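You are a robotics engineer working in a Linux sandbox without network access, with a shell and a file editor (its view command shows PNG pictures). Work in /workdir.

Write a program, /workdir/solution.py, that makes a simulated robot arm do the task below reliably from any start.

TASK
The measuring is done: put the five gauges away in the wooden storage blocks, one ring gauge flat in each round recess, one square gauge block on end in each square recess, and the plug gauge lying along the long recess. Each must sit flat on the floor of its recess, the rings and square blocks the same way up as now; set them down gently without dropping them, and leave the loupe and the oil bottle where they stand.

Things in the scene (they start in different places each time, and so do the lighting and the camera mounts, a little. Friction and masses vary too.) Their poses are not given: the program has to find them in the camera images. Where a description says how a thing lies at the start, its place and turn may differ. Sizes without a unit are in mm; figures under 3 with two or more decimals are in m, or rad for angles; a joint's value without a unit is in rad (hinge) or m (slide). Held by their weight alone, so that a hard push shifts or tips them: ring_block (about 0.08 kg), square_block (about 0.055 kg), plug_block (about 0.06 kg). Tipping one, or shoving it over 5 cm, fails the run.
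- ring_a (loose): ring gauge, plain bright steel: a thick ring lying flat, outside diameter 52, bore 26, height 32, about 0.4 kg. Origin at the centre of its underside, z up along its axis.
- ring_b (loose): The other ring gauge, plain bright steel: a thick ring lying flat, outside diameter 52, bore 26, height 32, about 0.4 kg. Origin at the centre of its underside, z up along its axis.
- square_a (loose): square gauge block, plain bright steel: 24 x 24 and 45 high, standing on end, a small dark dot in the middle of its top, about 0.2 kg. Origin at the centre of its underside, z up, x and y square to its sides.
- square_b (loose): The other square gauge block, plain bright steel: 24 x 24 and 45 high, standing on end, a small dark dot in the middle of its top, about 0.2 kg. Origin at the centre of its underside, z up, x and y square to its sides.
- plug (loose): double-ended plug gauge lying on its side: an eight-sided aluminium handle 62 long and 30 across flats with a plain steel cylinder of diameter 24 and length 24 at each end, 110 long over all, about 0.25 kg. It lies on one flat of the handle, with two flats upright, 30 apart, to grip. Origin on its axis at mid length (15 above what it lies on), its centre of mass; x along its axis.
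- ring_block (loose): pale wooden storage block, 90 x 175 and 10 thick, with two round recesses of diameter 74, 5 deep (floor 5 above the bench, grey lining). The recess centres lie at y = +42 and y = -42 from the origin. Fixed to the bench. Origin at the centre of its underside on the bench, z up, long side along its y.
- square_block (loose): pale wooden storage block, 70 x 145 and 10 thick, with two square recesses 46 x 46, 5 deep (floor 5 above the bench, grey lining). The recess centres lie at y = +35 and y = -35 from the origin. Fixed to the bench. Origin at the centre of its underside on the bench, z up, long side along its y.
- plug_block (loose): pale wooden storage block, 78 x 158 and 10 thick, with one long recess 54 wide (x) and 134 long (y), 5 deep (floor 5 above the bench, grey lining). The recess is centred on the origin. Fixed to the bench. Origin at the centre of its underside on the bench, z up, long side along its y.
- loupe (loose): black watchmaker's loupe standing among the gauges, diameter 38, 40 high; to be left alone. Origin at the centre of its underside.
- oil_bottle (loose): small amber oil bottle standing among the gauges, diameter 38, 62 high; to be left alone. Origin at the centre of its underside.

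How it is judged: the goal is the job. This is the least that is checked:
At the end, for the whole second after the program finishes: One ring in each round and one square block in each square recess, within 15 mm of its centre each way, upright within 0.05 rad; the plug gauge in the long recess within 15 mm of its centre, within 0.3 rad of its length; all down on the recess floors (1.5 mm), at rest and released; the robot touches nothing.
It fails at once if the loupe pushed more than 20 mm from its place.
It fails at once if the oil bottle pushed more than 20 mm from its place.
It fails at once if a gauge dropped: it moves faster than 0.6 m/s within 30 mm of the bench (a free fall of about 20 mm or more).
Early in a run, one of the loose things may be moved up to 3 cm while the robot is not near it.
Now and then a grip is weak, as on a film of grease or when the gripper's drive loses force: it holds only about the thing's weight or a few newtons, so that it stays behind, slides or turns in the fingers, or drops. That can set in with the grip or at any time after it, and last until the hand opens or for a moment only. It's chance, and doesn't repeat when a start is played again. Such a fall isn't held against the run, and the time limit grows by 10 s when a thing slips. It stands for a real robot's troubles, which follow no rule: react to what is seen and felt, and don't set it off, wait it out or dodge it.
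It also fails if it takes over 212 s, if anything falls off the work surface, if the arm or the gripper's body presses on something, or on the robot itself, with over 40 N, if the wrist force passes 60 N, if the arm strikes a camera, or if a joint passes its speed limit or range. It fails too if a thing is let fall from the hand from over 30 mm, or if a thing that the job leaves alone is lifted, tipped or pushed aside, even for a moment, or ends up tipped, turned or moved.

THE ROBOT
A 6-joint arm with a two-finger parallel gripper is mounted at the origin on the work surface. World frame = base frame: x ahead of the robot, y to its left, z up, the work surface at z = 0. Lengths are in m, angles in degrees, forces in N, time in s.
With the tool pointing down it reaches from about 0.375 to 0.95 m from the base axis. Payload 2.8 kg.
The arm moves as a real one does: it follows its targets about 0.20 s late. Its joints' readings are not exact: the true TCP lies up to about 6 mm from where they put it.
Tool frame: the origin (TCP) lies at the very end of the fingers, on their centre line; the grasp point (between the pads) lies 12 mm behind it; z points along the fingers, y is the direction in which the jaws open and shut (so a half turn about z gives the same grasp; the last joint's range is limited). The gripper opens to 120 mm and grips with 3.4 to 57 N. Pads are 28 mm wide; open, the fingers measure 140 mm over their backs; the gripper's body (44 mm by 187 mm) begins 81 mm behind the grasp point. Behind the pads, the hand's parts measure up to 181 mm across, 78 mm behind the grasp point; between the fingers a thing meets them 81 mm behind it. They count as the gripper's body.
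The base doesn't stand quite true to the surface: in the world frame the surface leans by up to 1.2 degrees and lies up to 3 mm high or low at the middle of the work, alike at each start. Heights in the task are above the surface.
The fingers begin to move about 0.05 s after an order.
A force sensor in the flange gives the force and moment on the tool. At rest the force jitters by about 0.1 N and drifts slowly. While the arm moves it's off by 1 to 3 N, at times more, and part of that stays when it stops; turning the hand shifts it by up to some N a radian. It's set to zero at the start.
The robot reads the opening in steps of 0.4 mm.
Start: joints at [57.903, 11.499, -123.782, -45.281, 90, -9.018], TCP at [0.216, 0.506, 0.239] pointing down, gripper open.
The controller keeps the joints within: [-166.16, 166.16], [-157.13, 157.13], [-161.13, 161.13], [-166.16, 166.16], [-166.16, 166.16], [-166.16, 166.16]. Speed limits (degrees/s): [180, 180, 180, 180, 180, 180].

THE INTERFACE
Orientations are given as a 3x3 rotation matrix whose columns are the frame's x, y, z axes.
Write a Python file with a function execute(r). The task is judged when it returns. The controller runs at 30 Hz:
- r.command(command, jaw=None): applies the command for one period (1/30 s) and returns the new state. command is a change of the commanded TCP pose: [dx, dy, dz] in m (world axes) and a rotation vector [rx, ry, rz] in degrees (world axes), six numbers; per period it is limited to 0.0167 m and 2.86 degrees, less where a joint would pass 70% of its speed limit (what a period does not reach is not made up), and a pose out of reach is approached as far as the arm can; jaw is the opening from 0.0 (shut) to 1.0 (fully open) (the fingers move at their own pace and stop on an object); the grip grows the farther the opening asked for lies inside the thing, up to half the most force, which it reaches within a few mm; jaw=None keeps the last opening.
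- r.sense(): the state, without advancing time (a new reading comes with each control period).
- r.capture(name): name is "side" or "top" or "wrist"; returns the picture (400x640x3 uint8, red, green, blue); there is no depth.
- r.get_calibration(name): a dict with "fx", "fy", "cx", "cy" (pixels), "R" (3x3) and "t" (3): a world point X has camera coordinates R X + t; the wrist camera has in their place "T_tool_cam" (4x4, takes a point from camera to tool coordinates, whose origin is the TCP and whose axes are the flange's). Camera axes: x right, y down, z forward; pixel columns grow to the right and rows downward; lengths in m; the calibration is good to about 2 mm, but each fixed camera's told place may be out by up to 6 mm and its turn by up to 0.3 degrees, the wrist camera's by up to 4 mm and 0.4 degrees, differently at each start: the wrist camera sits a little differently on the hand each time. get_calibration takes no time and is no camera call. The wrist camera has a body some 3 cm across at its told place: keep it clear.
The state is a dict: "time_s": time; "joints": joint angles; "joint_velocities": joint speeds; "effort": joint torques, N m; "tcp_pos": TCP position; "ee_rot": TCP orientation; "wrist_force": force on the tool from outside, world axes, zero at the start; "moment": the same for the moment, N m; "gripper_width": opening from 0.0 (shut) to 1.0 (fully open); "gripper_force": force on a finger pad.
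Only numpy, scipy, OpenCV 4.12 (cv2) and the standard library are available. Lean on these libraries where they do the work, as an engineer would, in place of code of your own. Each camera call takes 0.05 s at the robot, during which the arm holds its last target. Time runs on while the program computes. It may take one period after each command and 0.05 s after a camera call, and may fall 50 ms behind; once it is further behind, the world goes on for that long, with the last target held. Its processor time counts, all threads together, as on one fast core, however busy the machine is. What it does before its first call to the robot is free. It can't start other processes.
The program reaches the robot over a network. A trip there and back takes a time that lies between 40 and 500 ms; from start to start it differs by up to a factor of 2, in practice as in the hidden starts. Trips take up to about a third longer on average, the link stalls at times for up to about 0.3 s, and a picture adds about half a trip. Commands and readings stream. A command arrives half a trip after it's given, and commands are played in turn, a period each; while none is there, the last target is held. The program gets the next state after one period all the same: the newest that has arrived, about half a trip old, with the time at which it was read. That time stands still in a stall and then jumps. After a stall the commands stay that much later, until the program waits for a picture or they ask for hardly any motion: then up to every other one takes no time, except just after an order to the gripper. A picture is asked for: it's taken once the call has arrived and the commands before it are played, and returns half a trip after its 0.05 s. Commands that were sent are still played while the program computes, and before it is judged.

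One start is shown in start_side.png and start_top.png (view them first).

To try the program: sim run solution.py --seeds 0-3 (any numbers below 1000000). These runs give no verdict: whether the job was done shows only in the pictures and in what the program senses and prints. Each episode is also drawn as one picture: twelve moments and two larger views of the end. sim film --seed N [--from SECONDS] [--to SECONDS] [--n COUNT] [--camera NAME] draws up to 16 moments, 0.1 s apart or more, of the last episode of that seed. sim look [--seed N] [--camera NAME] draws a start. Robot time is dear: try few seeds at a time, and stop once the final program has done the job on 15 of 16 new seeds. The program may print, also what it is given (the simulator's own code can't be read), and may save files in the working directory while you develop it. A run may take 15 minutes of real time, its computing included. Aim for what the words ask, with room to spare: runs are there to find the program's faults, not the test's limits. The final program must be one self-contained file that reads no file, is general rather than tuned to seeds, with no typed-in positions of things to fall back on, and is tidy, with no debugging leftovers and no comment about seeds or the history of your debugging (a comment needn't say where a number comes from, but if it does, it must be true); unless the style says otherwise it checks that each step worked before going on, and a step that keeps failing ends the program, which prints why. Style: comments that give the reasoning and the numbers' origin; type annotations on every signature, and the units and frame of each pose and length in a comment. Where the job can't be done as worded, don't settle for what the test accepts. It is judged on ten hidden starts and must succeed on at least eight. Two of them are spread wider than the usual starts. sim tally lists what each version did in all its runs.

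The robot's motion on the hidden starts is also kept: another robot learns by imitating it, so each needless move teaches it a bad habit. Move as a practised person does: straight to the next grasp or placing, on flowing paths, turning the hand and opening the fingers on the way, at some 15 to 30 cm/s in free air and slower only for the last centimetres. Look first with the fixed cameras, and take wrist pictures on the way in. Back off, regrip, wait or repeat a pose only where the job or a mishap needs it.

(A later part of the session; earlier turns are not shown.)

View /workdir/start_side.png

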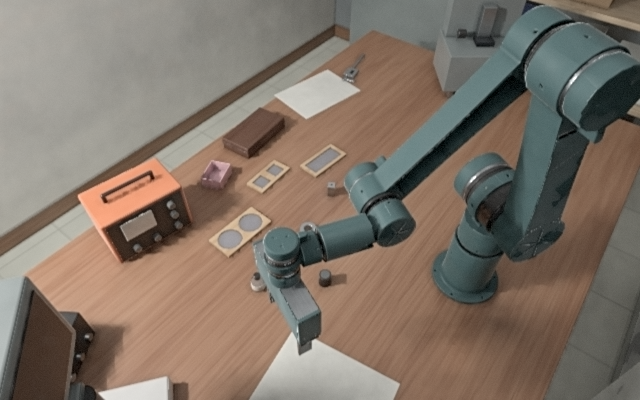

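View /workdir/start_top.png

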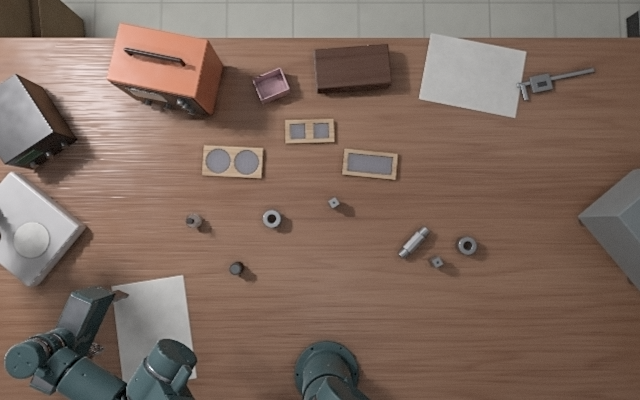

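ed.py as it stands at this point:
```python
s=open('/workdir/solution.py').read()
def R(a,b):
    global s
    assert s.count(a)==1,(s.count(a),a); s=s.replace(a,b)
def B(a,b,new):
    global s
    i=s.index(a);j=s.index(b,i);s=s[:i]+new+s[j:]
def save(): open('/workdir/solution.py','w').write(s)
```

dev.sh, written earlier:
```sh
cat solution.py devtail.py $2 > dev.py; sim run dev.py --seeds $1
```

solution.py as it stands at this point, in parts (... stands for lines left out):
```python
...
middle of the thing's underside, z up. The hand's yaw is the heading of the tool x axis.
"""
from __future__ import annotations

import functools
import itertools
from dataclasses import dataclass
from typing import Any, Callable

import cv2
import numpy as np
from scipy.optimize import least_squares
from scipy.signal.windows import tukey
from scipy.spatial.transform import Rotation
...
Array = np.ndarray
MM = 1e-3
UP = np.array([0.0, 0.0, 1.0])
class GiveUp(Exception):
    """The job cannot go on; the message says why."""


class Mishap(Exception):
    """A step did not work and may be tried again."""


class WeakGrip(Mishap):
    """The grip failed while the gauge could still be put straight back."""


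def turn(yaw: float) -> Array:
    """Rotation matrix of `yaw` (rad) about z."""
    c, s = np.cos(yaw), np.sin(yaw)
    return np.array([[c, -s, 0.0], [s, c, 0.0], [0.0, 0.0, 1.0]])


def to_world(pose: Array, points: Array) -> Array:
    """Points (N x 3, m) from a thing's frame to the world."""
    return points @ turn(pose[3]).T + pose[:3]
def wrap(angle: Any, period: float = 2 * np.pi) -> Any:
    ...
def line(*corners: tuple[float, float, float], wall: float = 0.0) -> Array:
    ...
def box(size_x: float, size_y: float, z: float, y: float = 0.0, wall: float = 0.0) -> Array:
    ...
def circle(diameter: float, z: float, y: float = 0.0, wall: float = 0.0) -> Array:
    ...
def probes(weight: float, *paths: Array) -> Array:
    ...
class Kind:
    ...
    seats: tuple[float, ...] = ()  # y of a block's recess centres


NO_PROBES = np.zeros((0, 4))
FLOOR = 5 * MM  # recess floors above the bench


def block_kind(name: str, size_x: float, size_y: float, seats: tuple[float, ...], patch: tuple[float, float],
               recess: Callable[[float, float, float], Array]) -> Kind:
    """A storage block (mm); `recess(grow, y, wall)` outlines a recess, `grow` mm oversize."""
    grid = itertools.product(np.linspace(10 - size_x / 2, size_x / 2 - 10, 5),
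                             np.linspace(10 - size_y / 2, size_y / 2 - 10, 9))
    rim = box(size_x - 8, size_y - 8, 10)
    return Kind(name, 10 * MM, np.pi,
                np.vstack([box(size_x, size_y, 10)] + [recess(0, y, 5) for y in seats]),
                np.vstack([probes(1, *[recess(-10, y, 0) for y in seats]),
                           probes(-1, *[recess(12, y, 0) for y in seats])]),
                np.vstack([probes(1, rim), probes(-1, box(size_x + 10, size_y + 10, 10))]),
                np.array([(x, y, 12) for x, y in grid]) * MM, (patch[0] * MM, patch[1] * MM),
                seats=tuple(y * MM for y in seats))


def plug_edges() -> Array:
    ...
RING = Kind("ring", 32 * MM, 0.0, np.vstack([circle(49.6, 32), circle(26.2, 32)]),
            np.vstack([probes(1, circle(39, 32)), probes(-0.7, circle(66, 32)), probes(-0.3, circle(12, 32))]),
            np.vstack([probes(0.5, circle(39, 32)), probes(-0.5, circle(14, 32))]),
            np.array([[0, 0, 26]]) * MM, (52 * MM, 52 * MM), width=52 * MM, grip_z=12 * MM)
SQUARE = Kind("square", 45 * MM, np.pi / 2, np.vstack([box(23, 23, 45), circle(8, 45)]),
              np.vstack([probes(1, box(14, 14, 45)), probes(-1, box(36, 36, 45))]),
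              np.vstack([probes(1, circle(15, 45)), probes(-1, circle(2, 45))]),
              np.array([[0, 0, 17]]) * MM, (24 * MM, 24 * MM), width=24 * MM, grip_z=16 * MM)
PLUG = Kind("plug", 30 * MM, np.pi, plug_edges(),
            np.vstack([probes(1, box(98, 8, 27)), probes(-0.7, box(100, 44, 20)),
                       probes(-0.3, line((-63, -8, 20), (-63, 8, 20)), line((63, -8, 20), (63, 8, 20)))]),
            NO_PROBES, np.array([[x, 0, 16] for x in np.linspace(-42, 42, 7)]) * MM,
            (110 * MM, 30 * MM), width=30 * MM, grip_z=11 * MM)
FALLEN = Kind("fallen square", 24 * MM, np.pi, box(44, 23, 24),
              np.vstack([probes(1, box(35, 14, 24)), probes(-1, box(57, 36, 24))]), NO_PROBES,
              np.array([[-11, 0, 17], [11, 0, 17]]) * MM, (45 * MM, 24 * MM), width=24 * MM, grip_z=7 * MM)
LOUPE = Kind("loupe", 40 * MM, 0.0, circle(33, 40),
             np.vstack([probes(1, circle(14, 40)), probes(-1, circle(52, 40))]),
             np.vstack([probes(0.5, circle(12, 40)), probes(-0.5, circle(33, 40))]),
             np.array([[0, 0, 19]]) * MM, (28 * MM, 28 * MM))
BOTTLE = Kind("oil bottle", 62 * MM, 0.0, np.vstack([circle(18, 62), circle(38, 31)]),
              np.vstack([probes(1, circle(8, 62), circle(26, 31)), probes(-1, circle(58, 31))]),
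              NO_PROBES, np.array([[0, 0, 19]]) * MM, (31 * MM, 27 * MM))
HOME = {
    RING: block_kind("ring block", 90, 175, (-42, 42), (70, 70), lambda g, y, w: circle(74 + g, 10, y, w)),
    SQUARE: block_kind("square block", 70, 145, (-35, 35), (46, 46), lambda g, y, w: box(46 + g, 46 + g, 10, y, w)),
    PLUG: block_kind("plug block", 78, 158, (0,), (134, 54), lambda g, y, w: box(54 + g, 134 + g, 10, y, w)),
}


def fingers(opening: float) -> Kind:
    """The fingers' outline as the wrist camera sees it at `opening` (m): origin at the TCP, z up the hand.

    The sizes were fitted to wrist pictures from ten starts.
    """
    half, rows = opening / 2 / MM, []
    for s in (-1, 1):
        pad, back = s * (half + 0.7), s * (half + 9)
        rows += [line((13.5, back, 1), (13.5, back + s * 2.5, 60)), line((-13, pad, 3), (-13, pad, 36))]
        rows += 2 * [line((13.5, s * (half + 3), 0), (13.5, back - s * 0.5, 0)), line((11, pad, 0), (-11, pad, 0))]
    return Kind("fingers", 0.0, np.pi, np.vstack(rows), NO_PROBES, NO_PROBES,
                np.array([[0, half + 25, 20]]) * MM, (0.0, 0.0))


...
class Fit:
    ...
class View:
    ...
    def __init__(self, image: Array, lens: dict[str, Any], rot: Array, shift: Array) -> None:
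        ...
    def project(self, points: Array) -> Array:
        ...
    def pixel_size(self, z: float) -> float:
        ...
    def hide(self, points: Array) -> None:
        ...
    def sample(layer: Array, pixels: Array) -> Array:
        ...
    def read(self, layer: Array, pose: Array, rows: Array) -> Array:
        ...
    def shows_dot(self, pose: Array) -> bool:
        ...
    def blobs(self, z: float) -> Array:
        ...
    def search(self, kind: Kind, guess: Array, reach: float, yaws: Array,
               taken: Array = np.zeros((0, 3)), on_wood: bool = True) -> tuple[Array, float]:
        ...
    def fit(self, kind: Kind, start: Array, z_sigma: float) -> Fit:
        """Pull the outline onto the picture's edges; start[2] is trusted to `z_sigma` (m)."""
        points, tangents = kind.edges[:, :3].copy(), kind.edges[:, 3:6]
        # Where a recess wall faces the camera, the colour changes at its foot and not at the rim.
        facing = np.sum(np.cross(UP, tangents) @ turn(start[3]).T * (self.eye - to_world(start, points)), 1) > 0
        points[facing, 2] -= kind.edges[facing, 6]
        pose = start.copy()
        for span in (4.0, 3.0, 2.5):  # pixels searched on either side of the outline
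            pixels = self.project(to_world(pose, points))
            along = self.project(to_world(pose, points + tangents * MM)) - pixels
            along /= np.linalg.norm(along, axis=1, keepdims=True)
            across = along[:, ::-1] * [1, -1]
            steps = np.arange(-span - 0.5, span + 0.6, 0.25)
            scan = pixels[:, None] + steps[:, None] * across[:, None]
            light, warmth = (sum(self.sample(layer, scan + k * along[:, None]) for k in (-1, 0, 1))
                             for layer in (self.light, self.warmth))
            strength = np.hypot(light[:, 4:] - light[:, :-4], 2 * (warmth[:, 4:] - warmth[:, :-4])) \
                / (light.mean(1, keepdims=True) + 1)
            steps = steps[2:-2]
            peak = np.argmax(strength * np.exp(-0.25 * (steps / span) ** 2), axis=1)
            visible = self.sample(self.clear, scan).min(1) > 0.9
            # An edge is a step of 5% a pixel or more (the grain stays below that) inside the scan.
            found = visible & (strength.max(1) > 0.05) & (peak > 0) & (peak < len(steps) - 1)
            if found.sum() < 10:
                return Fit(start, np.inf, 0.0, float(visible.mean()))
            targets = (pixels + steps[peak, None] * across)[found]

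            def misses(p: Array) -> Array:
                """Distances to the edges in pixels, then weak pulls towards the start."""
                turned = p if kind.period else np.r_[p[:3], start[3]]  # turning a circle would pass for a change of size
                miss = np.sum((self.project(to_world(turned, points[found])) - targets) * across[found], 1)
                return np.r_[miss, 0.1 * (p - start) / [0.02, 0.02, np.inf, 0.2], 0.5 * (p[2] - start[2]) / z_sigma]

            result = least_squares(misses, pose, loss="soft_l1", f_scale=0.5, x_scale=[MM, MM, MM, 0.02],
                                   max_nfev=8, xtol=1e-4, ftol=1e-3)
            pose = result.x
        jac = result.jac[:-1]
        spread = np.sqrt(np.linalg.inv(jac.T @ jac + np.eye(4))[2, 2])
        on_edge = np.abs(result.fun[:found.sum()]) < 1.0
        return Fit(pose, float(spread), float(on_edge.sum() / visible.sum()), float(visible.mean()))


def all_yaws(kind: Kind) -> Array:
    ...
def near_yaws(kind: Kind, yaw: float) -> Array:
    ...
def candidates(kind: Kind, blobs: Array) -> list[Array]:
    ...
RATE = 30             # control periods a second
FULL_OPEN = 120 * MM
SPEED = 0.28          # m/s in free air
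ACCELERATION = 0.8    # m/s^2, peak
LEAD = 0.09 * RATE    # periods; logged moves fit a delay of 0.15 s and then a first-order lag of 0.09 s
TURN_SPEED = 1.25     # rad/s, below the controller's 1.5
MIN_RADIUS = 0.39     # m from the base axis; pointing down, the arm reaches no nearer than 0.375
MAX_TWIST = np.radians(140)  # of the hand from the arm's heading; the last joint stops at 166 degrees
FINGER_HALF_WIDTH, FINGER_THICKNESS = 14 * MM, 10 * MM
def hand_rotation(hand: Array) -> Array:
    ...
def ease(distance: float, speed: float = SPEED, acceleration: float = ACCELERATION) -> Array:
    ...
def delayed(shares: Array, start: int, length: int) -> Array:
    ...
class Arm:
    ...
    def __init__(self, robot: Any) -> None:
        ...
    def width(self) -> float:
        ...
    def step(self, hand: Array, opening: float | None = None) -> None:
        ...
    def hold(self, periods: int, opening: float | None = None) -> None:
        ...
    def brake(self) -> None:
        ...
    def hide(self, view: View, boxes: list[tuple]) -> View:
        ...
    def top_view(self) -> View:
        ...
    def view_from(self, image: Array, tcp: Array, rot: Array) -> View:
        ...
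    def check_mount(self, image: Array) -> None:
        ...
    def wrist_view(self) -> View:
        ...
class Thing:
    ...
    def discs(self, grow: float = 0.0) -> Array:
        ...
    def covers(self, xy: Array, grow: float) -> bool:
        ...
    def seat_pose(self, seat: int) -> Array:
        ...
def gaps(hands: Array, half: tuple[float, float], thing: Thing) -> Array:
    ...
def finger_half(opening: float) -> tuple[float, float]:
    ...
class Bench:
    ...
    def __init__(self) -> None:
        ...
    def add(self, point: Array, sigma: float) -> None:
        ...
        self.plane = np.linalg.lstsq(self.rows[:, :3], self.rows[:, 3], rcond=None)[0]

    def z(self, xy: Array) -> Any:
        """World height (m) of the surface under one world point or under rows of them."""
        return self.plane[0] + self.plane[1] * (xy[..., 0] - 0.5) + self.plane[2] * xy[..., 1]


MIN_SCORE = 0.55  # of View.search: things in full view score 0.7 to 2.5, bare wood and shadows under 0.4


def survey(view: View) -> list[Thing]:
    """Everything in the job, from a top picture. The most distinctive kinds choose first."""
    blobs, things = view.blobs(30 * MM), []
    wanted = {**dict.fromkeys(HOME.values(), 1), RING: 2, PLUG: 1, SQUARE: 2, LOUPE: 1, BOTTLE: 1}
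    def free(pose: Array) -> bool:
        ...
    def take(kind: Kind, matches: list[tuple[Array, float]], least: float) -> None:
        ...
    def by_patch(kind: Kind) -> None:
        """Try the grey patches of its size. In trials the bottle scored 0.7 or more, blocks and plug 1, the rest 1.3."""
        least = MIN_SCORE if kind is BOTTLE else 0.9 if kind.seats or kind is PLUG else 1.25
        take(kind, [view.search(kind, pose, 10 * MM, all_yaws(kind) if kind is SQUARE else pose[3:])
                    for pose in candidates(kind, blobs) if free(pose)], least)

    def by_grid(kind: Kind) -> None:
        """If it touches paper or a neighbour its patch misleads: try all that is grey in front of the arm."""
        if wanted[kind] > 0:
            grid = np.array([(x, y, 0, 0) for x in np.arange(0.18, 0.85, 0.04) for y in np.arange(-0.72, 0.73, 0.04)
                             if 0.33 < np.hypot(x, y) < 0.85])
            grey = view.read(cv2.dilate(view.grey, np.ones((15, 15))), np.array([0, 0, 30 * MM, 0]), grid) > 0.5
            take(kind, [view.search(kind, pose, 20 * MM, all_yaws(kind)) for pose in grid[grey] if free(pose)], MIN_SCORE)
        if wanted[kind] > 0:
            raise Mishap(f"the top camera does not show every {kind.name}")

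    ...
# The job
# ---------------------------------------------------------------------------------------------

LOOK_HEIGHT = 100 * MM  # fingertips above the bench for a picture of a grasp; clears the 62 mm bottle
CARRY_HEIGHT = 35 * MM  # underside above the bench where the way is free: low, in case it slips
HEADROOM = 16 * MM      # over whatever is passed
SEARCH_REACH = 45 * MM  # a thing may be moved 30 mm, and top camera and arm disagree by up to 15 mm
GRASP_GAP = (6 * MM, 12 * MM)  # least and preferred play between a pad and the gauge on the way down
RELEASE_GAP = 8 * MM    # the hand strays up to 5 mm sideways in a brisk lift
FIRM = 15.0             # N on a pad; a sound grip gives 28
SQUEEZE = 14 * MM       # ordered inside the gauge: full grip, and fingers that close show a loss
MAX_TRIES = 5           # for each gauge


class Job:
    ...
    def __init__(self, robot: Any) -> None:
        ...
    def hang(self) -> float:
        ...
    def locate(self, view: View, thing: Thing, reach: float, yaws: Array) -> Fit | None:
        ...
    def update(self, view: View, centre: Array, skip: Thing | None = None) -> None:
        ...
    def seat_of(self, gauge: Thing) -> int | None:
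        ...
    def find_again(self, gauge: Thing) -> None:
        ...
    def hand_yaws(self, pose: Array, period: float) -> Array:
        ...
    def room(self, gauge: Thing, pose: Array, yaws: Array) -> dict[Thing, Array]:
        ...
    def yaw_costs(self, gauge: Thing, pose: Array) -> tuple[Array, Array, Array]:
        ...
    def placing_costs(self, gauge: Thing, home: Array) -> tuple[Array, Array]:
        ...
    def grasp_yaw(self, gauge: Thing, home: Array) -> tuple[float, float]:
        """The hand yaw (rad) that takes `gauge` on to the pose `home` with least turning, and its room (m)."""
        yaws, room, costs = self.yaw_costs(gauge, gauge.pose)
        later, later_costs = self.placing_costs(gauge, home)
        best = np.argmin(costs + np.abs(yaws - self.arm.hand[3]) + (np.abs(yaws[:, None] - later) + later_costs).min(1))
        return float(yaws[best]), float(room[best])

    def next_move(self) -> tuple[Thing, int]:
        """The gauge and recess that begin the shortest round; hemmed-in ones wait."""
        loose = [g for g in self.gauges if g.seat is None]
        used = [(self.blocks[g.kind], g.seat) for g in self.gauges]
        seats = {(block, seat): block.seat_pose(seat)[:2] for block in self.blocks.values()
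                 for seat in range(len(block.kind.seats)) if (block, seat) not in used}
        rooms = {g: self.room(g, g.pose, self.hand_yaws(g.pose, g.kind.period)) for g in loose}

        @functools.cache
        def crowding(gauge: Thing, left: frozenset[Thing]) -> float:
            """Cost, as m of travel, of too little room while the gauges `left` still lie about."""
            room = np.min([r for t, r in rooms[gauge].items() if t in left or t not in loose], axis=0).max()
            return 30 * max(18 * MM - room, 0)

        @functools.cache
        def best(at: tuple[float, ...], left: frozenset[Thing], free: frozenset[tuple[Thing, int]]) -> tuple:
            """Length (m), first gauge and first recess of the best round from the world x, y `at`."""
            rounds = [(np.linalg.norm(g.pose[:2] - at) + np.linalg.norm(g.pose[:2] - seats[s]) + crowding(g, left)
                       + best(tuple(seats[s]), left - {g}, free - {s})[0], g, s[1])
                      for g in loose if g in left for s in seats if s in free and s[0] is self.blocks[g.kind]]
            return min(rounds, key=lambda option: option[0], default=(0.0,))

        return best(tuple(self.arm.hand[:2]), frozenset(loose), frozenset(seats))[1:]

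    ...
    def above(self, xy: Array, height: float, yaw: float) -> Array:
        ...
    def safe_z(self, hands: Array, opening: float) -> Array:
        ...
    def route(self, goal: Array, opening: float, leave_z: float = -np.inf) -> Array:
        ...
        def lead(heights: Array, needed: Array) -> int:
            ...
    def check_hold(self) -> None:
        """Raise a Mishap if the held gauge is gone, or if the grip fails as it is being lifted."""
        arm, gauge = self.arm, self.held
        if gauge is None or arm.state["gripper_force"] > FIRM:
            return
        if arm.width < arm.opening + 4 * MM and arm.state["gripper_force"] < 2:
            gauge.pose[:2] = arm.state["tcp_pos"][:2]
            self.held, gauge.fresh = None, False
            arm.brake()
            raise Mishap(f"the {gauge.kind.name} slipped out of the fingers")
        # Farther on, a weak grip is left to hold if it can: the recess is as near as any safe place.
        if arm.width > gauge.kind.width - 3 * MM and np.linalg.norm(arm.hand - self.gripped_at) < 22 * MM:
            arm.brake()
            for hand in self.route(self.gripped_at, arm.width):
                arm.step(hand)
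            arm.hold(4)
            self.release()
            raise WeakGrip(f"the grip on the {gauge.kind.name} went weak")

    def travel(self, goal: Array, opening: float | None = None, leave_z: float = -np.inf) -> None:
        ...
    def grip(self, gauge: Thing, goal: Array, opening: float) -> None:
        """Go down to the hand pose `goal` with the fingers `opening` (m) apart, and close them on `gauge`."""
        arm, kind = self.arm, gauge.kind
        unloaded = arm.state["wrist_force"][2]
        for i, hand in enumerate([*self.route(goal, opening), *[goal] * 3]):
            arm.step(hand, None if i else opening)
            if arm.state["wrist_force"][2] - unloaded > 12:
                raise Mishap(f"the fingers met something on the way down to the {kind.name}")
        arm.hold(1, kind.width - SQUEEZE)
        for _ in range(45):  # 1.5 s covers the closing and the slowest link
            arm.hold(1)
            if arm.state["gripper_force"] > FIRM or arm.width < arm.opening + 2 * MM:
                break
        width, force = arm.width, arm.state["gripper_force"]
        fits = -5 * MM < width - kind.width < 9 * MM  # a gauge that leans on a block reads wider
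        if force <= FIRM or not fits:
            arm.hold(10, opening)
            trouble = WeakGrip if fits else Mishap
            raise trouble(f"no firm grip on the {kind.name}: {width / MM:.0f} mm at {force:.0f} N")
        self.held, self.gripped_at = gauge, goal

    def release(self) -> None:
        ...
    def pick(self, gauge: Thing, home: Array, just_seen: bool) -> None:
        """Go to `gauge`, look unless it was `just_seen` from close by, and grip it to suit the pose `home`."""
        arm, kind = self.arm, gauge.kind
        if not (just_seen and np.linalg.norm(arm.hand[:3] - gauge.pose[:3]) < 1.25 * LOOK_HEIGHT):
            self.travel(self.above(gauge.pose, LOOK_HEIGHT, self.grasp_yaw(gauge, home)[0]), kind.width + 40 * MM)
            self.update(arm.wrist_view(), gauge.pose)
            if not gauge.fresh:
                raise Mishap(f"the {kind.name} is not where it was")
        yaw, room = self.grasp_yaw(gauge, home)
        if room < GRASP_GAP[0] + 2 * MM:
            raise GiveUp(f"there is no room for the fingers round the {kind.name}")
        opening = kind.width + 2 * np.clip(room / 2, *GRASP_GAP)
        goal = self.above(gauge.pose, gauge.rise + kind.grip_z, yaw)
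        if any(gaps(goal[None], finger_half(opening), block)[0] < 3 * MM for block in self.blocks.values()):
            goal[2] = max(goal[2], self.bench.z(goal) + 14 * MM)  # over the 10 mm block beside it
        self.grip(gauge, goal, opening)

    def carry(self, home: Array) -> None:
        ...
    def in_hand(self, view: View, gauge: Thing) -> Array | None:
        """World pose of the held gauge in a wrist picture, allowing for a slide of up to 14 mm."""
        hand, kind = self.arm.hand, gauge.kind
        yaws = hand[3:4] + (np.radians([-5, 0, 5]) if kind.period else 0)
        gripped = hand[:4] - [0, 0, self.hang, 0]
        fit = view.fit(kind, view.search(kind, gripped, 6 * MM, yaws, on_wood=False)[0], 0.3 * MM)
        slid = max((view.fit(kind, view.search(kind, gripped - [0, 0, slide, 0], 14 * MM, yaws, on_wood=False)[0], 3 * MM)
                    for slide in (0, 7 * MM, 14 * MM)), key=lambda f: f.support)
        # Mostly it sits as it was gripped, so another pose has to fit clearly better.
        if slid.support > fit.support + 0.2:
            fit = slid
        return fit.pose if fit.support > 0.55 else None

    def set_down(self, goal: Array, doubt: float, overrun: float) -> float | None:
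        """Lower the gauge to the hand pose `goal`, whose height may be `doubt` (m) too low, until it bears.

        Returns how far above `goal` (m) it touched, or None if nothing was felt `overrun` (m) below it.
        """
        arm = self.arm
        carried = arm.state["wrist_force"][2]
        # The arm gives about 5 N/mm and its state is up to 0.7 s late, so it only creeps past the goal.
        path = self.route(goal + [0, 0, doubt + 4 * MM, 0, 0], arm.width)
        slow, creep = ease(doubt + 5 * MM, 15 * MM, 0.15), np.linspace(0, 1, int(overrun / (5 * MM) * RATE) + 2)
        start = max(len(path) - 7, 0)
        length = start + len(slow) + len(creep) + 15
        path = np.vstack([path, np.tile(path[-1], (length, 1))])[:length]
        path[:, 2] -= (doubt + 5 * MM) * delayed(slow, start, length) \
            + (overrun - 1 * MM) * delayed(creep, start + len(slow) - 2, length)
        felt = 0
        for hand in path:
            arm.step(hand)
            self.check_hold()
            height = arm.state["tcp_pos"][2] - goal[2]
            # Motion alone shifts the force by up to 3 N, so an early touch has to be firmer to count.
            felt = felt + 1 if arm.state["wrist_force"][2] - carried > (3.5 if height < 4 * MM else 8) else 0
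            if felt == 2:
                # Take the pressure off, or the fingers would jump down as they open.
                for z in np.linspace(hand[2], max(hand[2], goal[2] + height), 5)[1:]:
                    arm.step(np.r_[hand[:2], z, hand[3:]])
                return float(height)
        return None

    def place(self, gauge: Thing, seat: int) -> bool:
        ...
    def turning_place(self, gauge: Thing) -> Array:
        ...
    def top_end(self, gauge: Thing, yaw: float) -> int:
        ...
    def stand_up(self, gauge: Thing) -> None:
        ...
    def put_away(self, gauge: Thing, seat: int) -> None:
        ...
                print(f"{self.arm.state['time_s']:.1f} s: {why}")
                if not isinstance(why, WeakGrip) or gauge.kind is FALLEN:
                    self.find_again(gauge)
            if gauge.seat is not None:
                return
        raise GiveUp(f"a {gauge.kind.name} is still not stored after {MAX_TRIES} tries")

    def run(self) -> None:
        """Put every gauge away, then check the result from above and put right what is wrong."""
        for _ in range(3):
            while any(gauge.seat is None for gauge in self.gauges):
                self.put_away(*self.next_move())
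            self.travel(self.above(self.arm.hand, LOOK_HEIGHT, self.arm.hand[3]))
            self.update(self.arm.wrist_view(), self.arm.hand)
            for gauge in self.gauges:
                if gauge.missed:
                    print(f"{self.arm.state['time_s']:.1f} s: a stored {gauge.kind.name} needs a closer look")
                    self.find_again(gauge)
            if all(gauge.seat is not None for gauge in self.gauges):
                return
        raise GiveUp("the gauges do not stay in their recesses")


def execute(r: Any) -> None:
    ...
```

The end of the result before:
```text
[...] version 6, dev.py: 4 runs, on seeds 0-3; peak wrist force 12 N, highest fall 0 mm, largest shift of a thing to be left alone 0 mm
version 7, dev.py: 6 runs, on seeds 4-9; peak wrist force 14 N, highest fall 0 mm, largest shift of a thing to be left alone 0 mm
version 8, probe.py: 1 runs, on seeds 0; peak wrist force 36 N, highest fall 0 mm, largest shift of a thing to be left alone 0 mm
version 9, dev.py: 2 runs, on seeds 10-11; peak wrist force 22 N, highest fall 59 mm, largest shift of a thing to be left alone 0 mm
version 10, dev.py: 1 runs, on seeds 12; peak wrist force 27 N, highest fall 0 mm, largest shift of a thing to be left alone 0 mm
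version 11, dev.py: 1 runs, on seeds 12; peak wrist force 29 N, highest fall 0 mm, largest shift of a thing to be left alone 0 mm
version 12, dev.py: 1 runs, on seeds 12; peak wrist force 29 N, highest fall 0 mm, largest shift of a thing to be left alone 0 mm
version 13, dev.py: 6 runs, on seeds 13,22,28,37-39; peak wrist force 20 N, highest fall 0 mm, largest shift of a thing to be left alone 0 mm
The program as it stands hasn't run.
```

```bash
cd /workdir && sed -n 258,318p solution.py; cat t_s.py; cat dev.sh; cat devtail.py; cat audit.py
```

```text
        to_plane = np.linalg.inv(self.matrix @ np.array([[1, 0, 0], [0, 1, 0], [0, 0, z], [0, 0, 1]]))
        grey, rows = cv2.GaussianBlur(self.grey, (0, 0), 1.0), []
        for level in (0.27, 0.38, 0.5, 0.7):
            for contour in cv2.findContours(np.uint8(grey > level), cv2.RETR_LIST, cv2.CHAIN_APPROX_NONE)[0]:
                if len(contour) >= 10:
                    outline = cv2.perspectiveTransform(contour.astype(np.float32), to_plane)
                    (x, y), (a, b), degrees = cv2.minAreaRect(outline / MM)
                    rows.append([x * MM, y * MM, max(a, b) * MM, min(a, b) * MM, np.radians(degrees + 90 * (a < b))])
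        return np.array(rows).reshape(-1, 5)

    def search(self, kind: Kind, guess: Array, reach: float, yaws: Array,
               taken: Array = np.zeros((0, 3)), on_wood: bool = True) -> tuple[Array, float]:
        """Best pose of `kind` within `reach` (m, in x and y) of the pose `guess`, and its score.

        The picture is warped onto the level of the thing's top, where a shift of the thing is a
        shift of its template. Its centre is kept out of the discs `taken` (world x, y, radius).
        Greyness counts only `on_wood`: over a block the lining is as grey as the steel.
        """
        z = guess[2] + kind.height
        cell = max(0.7 * self.pixel_size(z), (2.5 if kind.seats else 1.4) * MM)
        pad = int((np.hypot(*kind.discs[:, :2].T).max() + kind.discs[0, 2] + 25 * MM) / cell)
        half = int(np.ceil(reach / cell))
        # Warped at twice the size and then halved, or the brushed steel would alias into false edges.
        corner, size = guess[:2] - (half + pad + 0.25) * cell, 2 * (half + pad) + 1
        warp = self.matrix @ np.array([[cell / 2, 0, corner[0]], [0, cell / 2, corner[1]], [0, 0, z], [0, 0, 1]])
        light, grey, clear = (
            cv2.resize(cv2.warpPerspective(layer, warp, (2 * size, 2 * size), None,
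                                           cv2.INTER_LINEAR | cv2.WARP_INVERSE_MAP, cv2.BORDER_REPLICATE),
                       (size, size), interpolation=cv2.INTER_AREA) for layer in (self.light, self.grey, self.clear))
        light = np.log(light)
        # Squaring the complex gradient keeps an edge's direction but not which side is brighter, and
        # makes straight wood grain cancel round a closed outline. Contrast saturates above 0.07 a cell.
        slopes = [cv2.Sobel(a, -1, 1, 0, scale=1 / 8) + 1j * cv2.Sobel(a, -1, 0, 1, scale=1 / 8)
                  for a in (light, grey * 0.7)]
        edge = sum(g * g for g in slopes) / (sum(np.abs(g) ** 2 for g in slopes) + 0.07 ** 2)
        contrast = np.clip(light - cv2.blur(light, (2 * pad + 1,) * 2), -0.7, 0.7)
        layers = (np.array([edge.real, edge.imag, (grey - 0.3) * on_wood, contrast]) * clear).astype(np.float32)
        shifted = np.lib.stride_tricks.sliding_window_view(layers, (2 * half + 1,) * 2, axis=(1, 2))

        offsets = cell * np.arange(-half, half + 1)
        spots = guess[:2] + np.dstack(np.meshgrid(offsets, offsets))
        barred = np.zeros(spots.shape[:2], bool)
        for x, y, radius in taken[np.abs(taken[:, :2] - guess[:2]).max(1) < reach + taken[:, 2]]:
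            barred |= np.hypot(spots[..., 0] - x, spots[..., 1] - y) < radius
        edges = kind.edges[::2] if kind.seats else kind.edges
        parts = [edges, edges, kind.grey, kind.light]
        points = np.vstack([part[:, :3] for part in parts])
        layer = np.repeat(np.arange(4), [len(part) for part in parts])
        best, best_score = guess, -np.inf
        for yaw in yaws:
            normal = -np.exp(2j * (np.arctan2(edges[:, 4], edges[:, 3]) + yaw)) / len(edges)
            weights = np.r_[normal.real, normal.imag, kind.grey[:, 3], kind.light[:, 3]].astype(np.float32)
            ray = to_world(np.r_[guess[:3], yaw], points) - self.eye
            flat = (self.eye + ray * (z - self.eye[2]) / ray[:, 2:] - guess[:3])[:, :2]
            i, j = np.clip(np.round(flat / cell).astype(int) + pad, 0, 2 * pad).T
            score = np.where(barred, -np.inf, np.einsum("k,kab->ab", weights, shifted[layer, j, i]))
            at = np.unravel_index(np.argmax(score), score.shape)
            if score[at] > best_score:
                best, best_score = np.array([*spots[at], guess[2], yaw]), float(score[at])
        return best, best_score

from solution import *
import pickle,glob,time
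cal=pickle.load(open(sorted(glob.glob('data/p_*'))[0],'rb'))['top_c']
import os
old=pickle.load(open('sv.pkl','rb')) if os.path.exists('sv.pkl') else None;new=[];T=[]
for s in range(100):
    t=time.time();v=View(cv2.imread(f'looks/top_{s}.png')[...,::-1].copy(),cal,cal['R'],cal['t']);th=survey(v);T.append(time.time()-t)
    new.append([(t.kind.name,t.pose) for t in th])
    r=np.array([np.hypot(*t.pose[:2]) for t in th]);az=np.array([abs(np.arctan2(t.pose[1],t.pose[0])) for t in th]);out=(r>.77)|(az>.95)
    if out[:9].any() or (~out).sum()!=10: print(s,[(t.kind.name,(t.pose[:2]*1e3).round()) for t in th[7:]])
print(np.mean(T),np.max(T),np.mean([len(n) for n in new]))
d=[];
for s in range(100):
    v=View(cv2.imread(f'looks/top_{s}.png')[...,::-1].copy(),cal,cal['R'],cal['t'])
    d.append([np.log(v.read(v.light,v.search(SQUARE,np.r_[p[:2],0,0],.01,all_yaws(SQUARE))[0],SQUARE.light)+1)@SQUARE.light[:,3] for n,p in new[s][6:10]])
print(np.sort(d,0)[[0,1,2,50,-3,-2,-1]].round(2))
cat solution.py devtail.py $2 > dev.py; sim run dev.py --seeds $1


# ---- development recorder (not part of the solution)
import pickle, time, os
_execute = execute
class Rec:
    def __init__(s, r): s.r=r; s.log=[]; s.pics=[]; s.ev=[]
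    def command(s,c,jaw=None):
        st=s.r.command(c,jaw); s.log.append((np.array(c),jaw,st)); return st
    def sense(s): return s.r.sense()
    def get_calibration(s,n): return s.r.get_calibration(n)
    def capture(s,n):
        im=s.r.capture(n); s.pics.append(dict(n=n,im=im,after=s.r.sense(),i=len(s.log),cal=s.r.get_calibration(n),fits=[])); return im
def execute(r):
    np.set_printoptions(precision=1,suppress=True,linewidth=200)
    R=Rec(r); K=np.array([1e3,1e3,1e3,57.3]); J=[]
    of,osr=View.fit,View.search
    def srch(v,k,*a,**kw):
        o=osr(v,k,*a,**kw); v.last=max(getattr(v,'last',-9),o[1]); return o
    def fit(v,k,st,zs):
        f=of(v,k,st,zs); R.pics[-1]['fits'].append((k.name,f.pose.copy(),getattr(v,'last',0),f.support,f.seen,f.z_sigma,v.project(to_world(f.pose,k.edges[:,:3])))); v.last=-9; return f
    View.fit=fit; View.search=srch
    osd,oih,opk=Job.set_down,Job.in_hand,Job.pick
    def ih(j,v,g):
        p=oih(j,v,g); F=R.pics[-1]['fits']; f=max(F,key=lambda f:f[3]+.2*(f is F[0])); j.msg+=' '+'/'.join('%.2f'%x[3] for x in F); F[:]=[f]
        d=(f[1]-j.arm.hand[:4]); d[:3]=d[:3]@turn(j.arm.hand[3]); d[2]+=j.hang
        j.msg+=' | inhand %s sc%.2f sup%.2f%s'%(d*K,f[2],f[3],' NONE' if p is None else ''); return p
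    def sd(j,goal,doubt,*a):
        n=len(R.log); f0=j.arm.state['wrist_force'][2]; t=osd(j,goal,doubt,*a)
        print(j.msg,'| touch',None if t is None else round(t*1e3,1),'F%.0f'%max(l[2]['wrist_force'][2]-f0 for l in R.log[n:]),'t%.1f'%j.arm.state['time_s']); return t
    def pk(j,g,*a,**kw):
        J[:]=[j]; j.msg=g.kind.name; opk(j,g,*a,**kw); j.msg='%-6s %s w%.1f'%(g.kind.name,g.pose*K,j.arm.width*1e3)
    Job.set_down,Job.in_hand,Job.pick=sd,ih,pk
    if 'hook' in globals(): hook(R)
    try: _execute(R)
    finally:
        View.fit,View.search,Job.set_down,Job.in_hand,Job.pick=of,osr,osd,oih,opk
        if J: print('plane',J[0].bench.plane*1e3,'shifts',[tuple(int(x) for x in s*1e3) for s in J[0].shifts if np.linalg.norm(s)>.016],np.median(J[0].shifts,0)*1e3)
        name='rec/r%d.pkl'%(time.time()*100%1e6); pickle.dump((R.log,R.pics),open(name,'wb')); print(name)
from solution import *
import pickle,sys
np.set_printoptions(precision=1,suppress=True,linewidth=220)
for n in sys.argv[1:]:
    log,pics=pickle.load(open(n,'rb'));o={};off=[]
    for i,p in enumerate(pics):
        F={}
        for f in p['fits']:
            if f[0] in('loupe','oil bottle') and f[3]>.5 and f[4]>.4: o.setdefault(f[0],[]).append((i,*(f[1][:2]*1e3).round().astype(int).tolist(),round(f[2],1)))
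            if p['n']=='wrist' and f[3]>.6 and f[4]>.4: F.setdefault(f[0],[]).append(f[1])
        for k,b in HOME.items():
            for g in F.get(k.name,[])[-2:]:
                for bp in F.get(b.name,[])[-1:]:
                    for s in range(len(b.seats)):
                        m=Thing(b,bp).seat_pose(s)
                        if np.hypot(*(g-m)[:2])<.025 and abs(g[2]-m[2])<.008: off.append('%s%.0f'%(k.name[0],np.hypot(*(g-m)[:2])*1e3))
    print(n,o,' '.join(off))
```

```bash
cd /workdir && cp solution.py sol_v13.py && cat > e.py <<'EOF'
from ed import *
R('''class WeakGrip(Mishap):
    """The grip failed while the gauge could still be put straight back."""
''','''class WeakGrip(Mishap):
    """The grip failed while the gauge could still be put straight back."""


class HemmedIn(Exception):
    """The neighbours of a gauge leave no room for the fingers, for now."""
''')
B('def block_kind(','    grid = itertools','''def block_kind(name: str, size_x: float, size_y: float, seats: tuple[float, ...],
               recess_x: float, recess_y: float | None = None) -> Kind:
    """A storage block (mm) with recesses centred at y = `seats`; they are round if `recess_y` is None."""

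    def recess(grow: float, y: float, wall: float = 0.0) -> Array:
        """Edge rows of the recess at `y`, `grow` mm oversize."""
        if recess_y is None:
            return circle(recess_x + grow, 10, y, wall)
        return box(recess_x + grow, recess_y + grow, 10, y, wall)

''')
R('''probes(1, *[recess(-10, y, 0) for y in seats]),
                           probes(-1, *[recess(12, y, 0) for y in seats])]),''','''probes(1, *[recess(-10, y) for y in seats]),
                           probes(-1, *[recess(12, y) for y in seats])]),''')
R("* MM, (patch[0] * MM, patch[1] * MM),","* MM, ((recess_y or recess_x) * MM, recess_x * MM),")
B('HOME = {','\n\ndef fingers','''HOME = {
    RING: block_kind("ring block", 90, 175, (-42, 42), 74),
    SQUARE: block_kind("square block", 70, 145, (-35, 35), 46, 46),
    PLUG: block_kind("plug block", 78, 158, (0,), 54, 134),
}
''')
R("from typing import Any, Callable","from typing import Any")
R("5% a pixel or more (the grain stays below that) inside","5% a pixel or more inside")
R('''                turned = p if kind.period else np.r_[p[:3], start[3]]  # turning a circle would pass for a change of size
''','''                # A round thing is not turned: sliding its points round would pass for a change of size.
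                turned = p if kind.period else np.r_[p[:3], start[3]]
''')
R("things in full view score 0.7 to 2.5,","things in full view score about 0.7 or more,")
R('''        """Try the grey patches of its size. In trials the bottle scored 0.7 or more, blocks and plug 1, the rest 1.3."""
''','''        """Try the grey patches of its size."""
        # The lowest true scores in trial pictures were about 0.7 (bottle), 1 (blocks, plug) and 1.3 (the rest).
''')
R('''            take(kind, [view.search(kind, pose, 20 * MM, all_yaws(kind)) for pose in grid[grey] if free(pose)], MIN_SCORE)
''','''            matches = [view.search(kind, pose, 20 * MM, all_yaws(kind)) for pose in grid[grey] if free(pose)]
            take(kind, matches, MIN_SCORE)
''')
R('''        slid = max((view.fit(kind, view.search(kind, gripped - [0, 0, slide, 0], 14 * MM, yaws, on_wood=False)[0], 3 * MM)
                    for slide in (0, 7 * MM, 14 * MM)), key=lambda f: f.support)
''','''        starts = [view.search(kind, gripped - [0, 0, slide, 0], 14 * MM, yaws, on_wood=False)[0]
                  for slide in (0, 7 * MM, 14 * MM)]
        slid = max((view.fit(kind, start, 3 * MM) for start in starts), key=lambda f: f.support)
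''')
import ed
ed.s=ed.s.replace('line_','track')
R("a weak grip is left to hold if it can: the recess is as near as any safe place.","a weak grip is left to hold if it can: going back would gain nothing over going on.")
R("range(45):  # 1.5 s","range(60):  # 2 s")
R("len(creep) + 15","len(creep) + 20")
R('''    def next_move(self) -> tuple[Thing, int]:
        """The gauge and recess that begin the shortest round; hemmed-in ones wait."""''','''    def next_move(self, waiting: set[Thing]) -> tuple[Thing, int]:
        """The gauge, not one of `waiting`, and the recess that begin the shortest round. Crowded ones go late."""''')
R('''                      for g in loose if g in left for s in seats if s in free and s[0] is self.blocks[g.kind]]
''','''                      for g in loose if g in left and not (g in waiting and len(left) == len(loose))
                      for s in seats if s in free and s[0] is self.blocks[g.kind]]
''')
R('''        if room < GRASP_GAP[0] + 2 * MM:
            raise GiveUp(f"there is no room for the fingers round the {kind.name}")
        opening = kind.width + 2 * np.clip(room / 2, *GRASP_GAP)
''','''        if room < 2 * GRASP_GAP[0]:
            raise HemmedIn(f"there is no room for the fingers round the {kind.name}")
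        opening = kind.width + 2 * min(room / 2, GRASP_GAP[1])  # the room is shared between both sides of a finger
''')
R("GRASP_GAP = (6 * MM, 12 * MM)","GRASP_GAP = (3 * MM, 12 * MM)")
R('''    def run(self) -> None:
        """Put every gauge away, then check the result from above and put right what is wrong."""
        for _ in range(3):
            while any(gauge.seat is None for gauge in self.gauges):
                self.put_away(*self.next_move())
''','''    def put_all_away(self) -> None:
        """Store every loose gauge. One that is hemmed in waits until another has gone."""
        waiting: set[Thing] = set()
        while loose := {gauge for gauge in self.gauges if gauge.seat is None}:
            gauge, seat = self.next_move(waiting)
            try:
                self.put_away(gauge, seat)
                waiting.clear()
            except HemmedIn as why:
                waiting.add(gauge)
                if loose <= waiting:
                    raise GiveUp(why) from why

    def run(self) -> None:
        """Put every gauge away, then check the result from above and put right what is wrong."""
        for _ in range(3):
            self.put_all_away()
''')
save()
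EOF
python3 e.py && python3 t_s.py; awk 'length>120{print FILENAME": "FNR}' solution.py
cat > t_room.py <<'EOF'
from solution import *
import pickle,glob
cal=pickle.load(open(sorted(glob.glob('data/p_*'))[0],'rb'))['top_c']
out=[]
for s in range(100):
    v=View(cv2.imread(f'looks/top_{s}.png')[...,::-1].copy(),cal,cal['R'],cal['t'])
    j=Job.__new__(Job); j.things=survey(v); j.bench=Bench()
    j.arm=type('A',(),{})(); j.arm.hand=np.array([.216,.506,.239,1.17,0])
    j.gauges=[t for t in j.things if t.kind in HOME]
    j.blocks={kind: next(t for t in j.things if t.kind is block) for kind, block in HOME.items()}
    g,seat=j.next_move(set()); g2,_=j.next_move({g}); assert g2 is not g
    out.append([np.min(list(j.room(g,g.pose,j.hand_yaws(g.pose,g.kind.period)).values()),axis=0).max() for g in j.gauges])
print((np.sort(np.array(out),0)[[0,1,2,5,50]]*1e3).round(), [g.kind.name for g in j.gauges])
EOF
python3 t_room.py
```

```text
0.1227959942817688 0.8542163372039795 10.08
[[ 0.26  0.2  -0.01  0.11]
 [ 0.27  0.21 -0.01  0.11]
 [ 0.27  0.22 -0.01  0.12]
 [ 0.33  0.31  0.01  0.24]
 [ 0.44  0.4   0.02  0.42]
 [ 0.45  0.4   0.02  0.42]
 [ 0.45  0.41  0.03  0.44]]
[[ 36.  32.  14.  21.  18.]
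 [ 37.  37.  24.  21.  21.]
 [ 39.  38.  30.  25.  21.]
 [ 42.  40.  33.  35.  27.]
 [ 90. 100.  99.  83.  72.]] ['ring', 'ring', 'plug', 'square', 'square']
```

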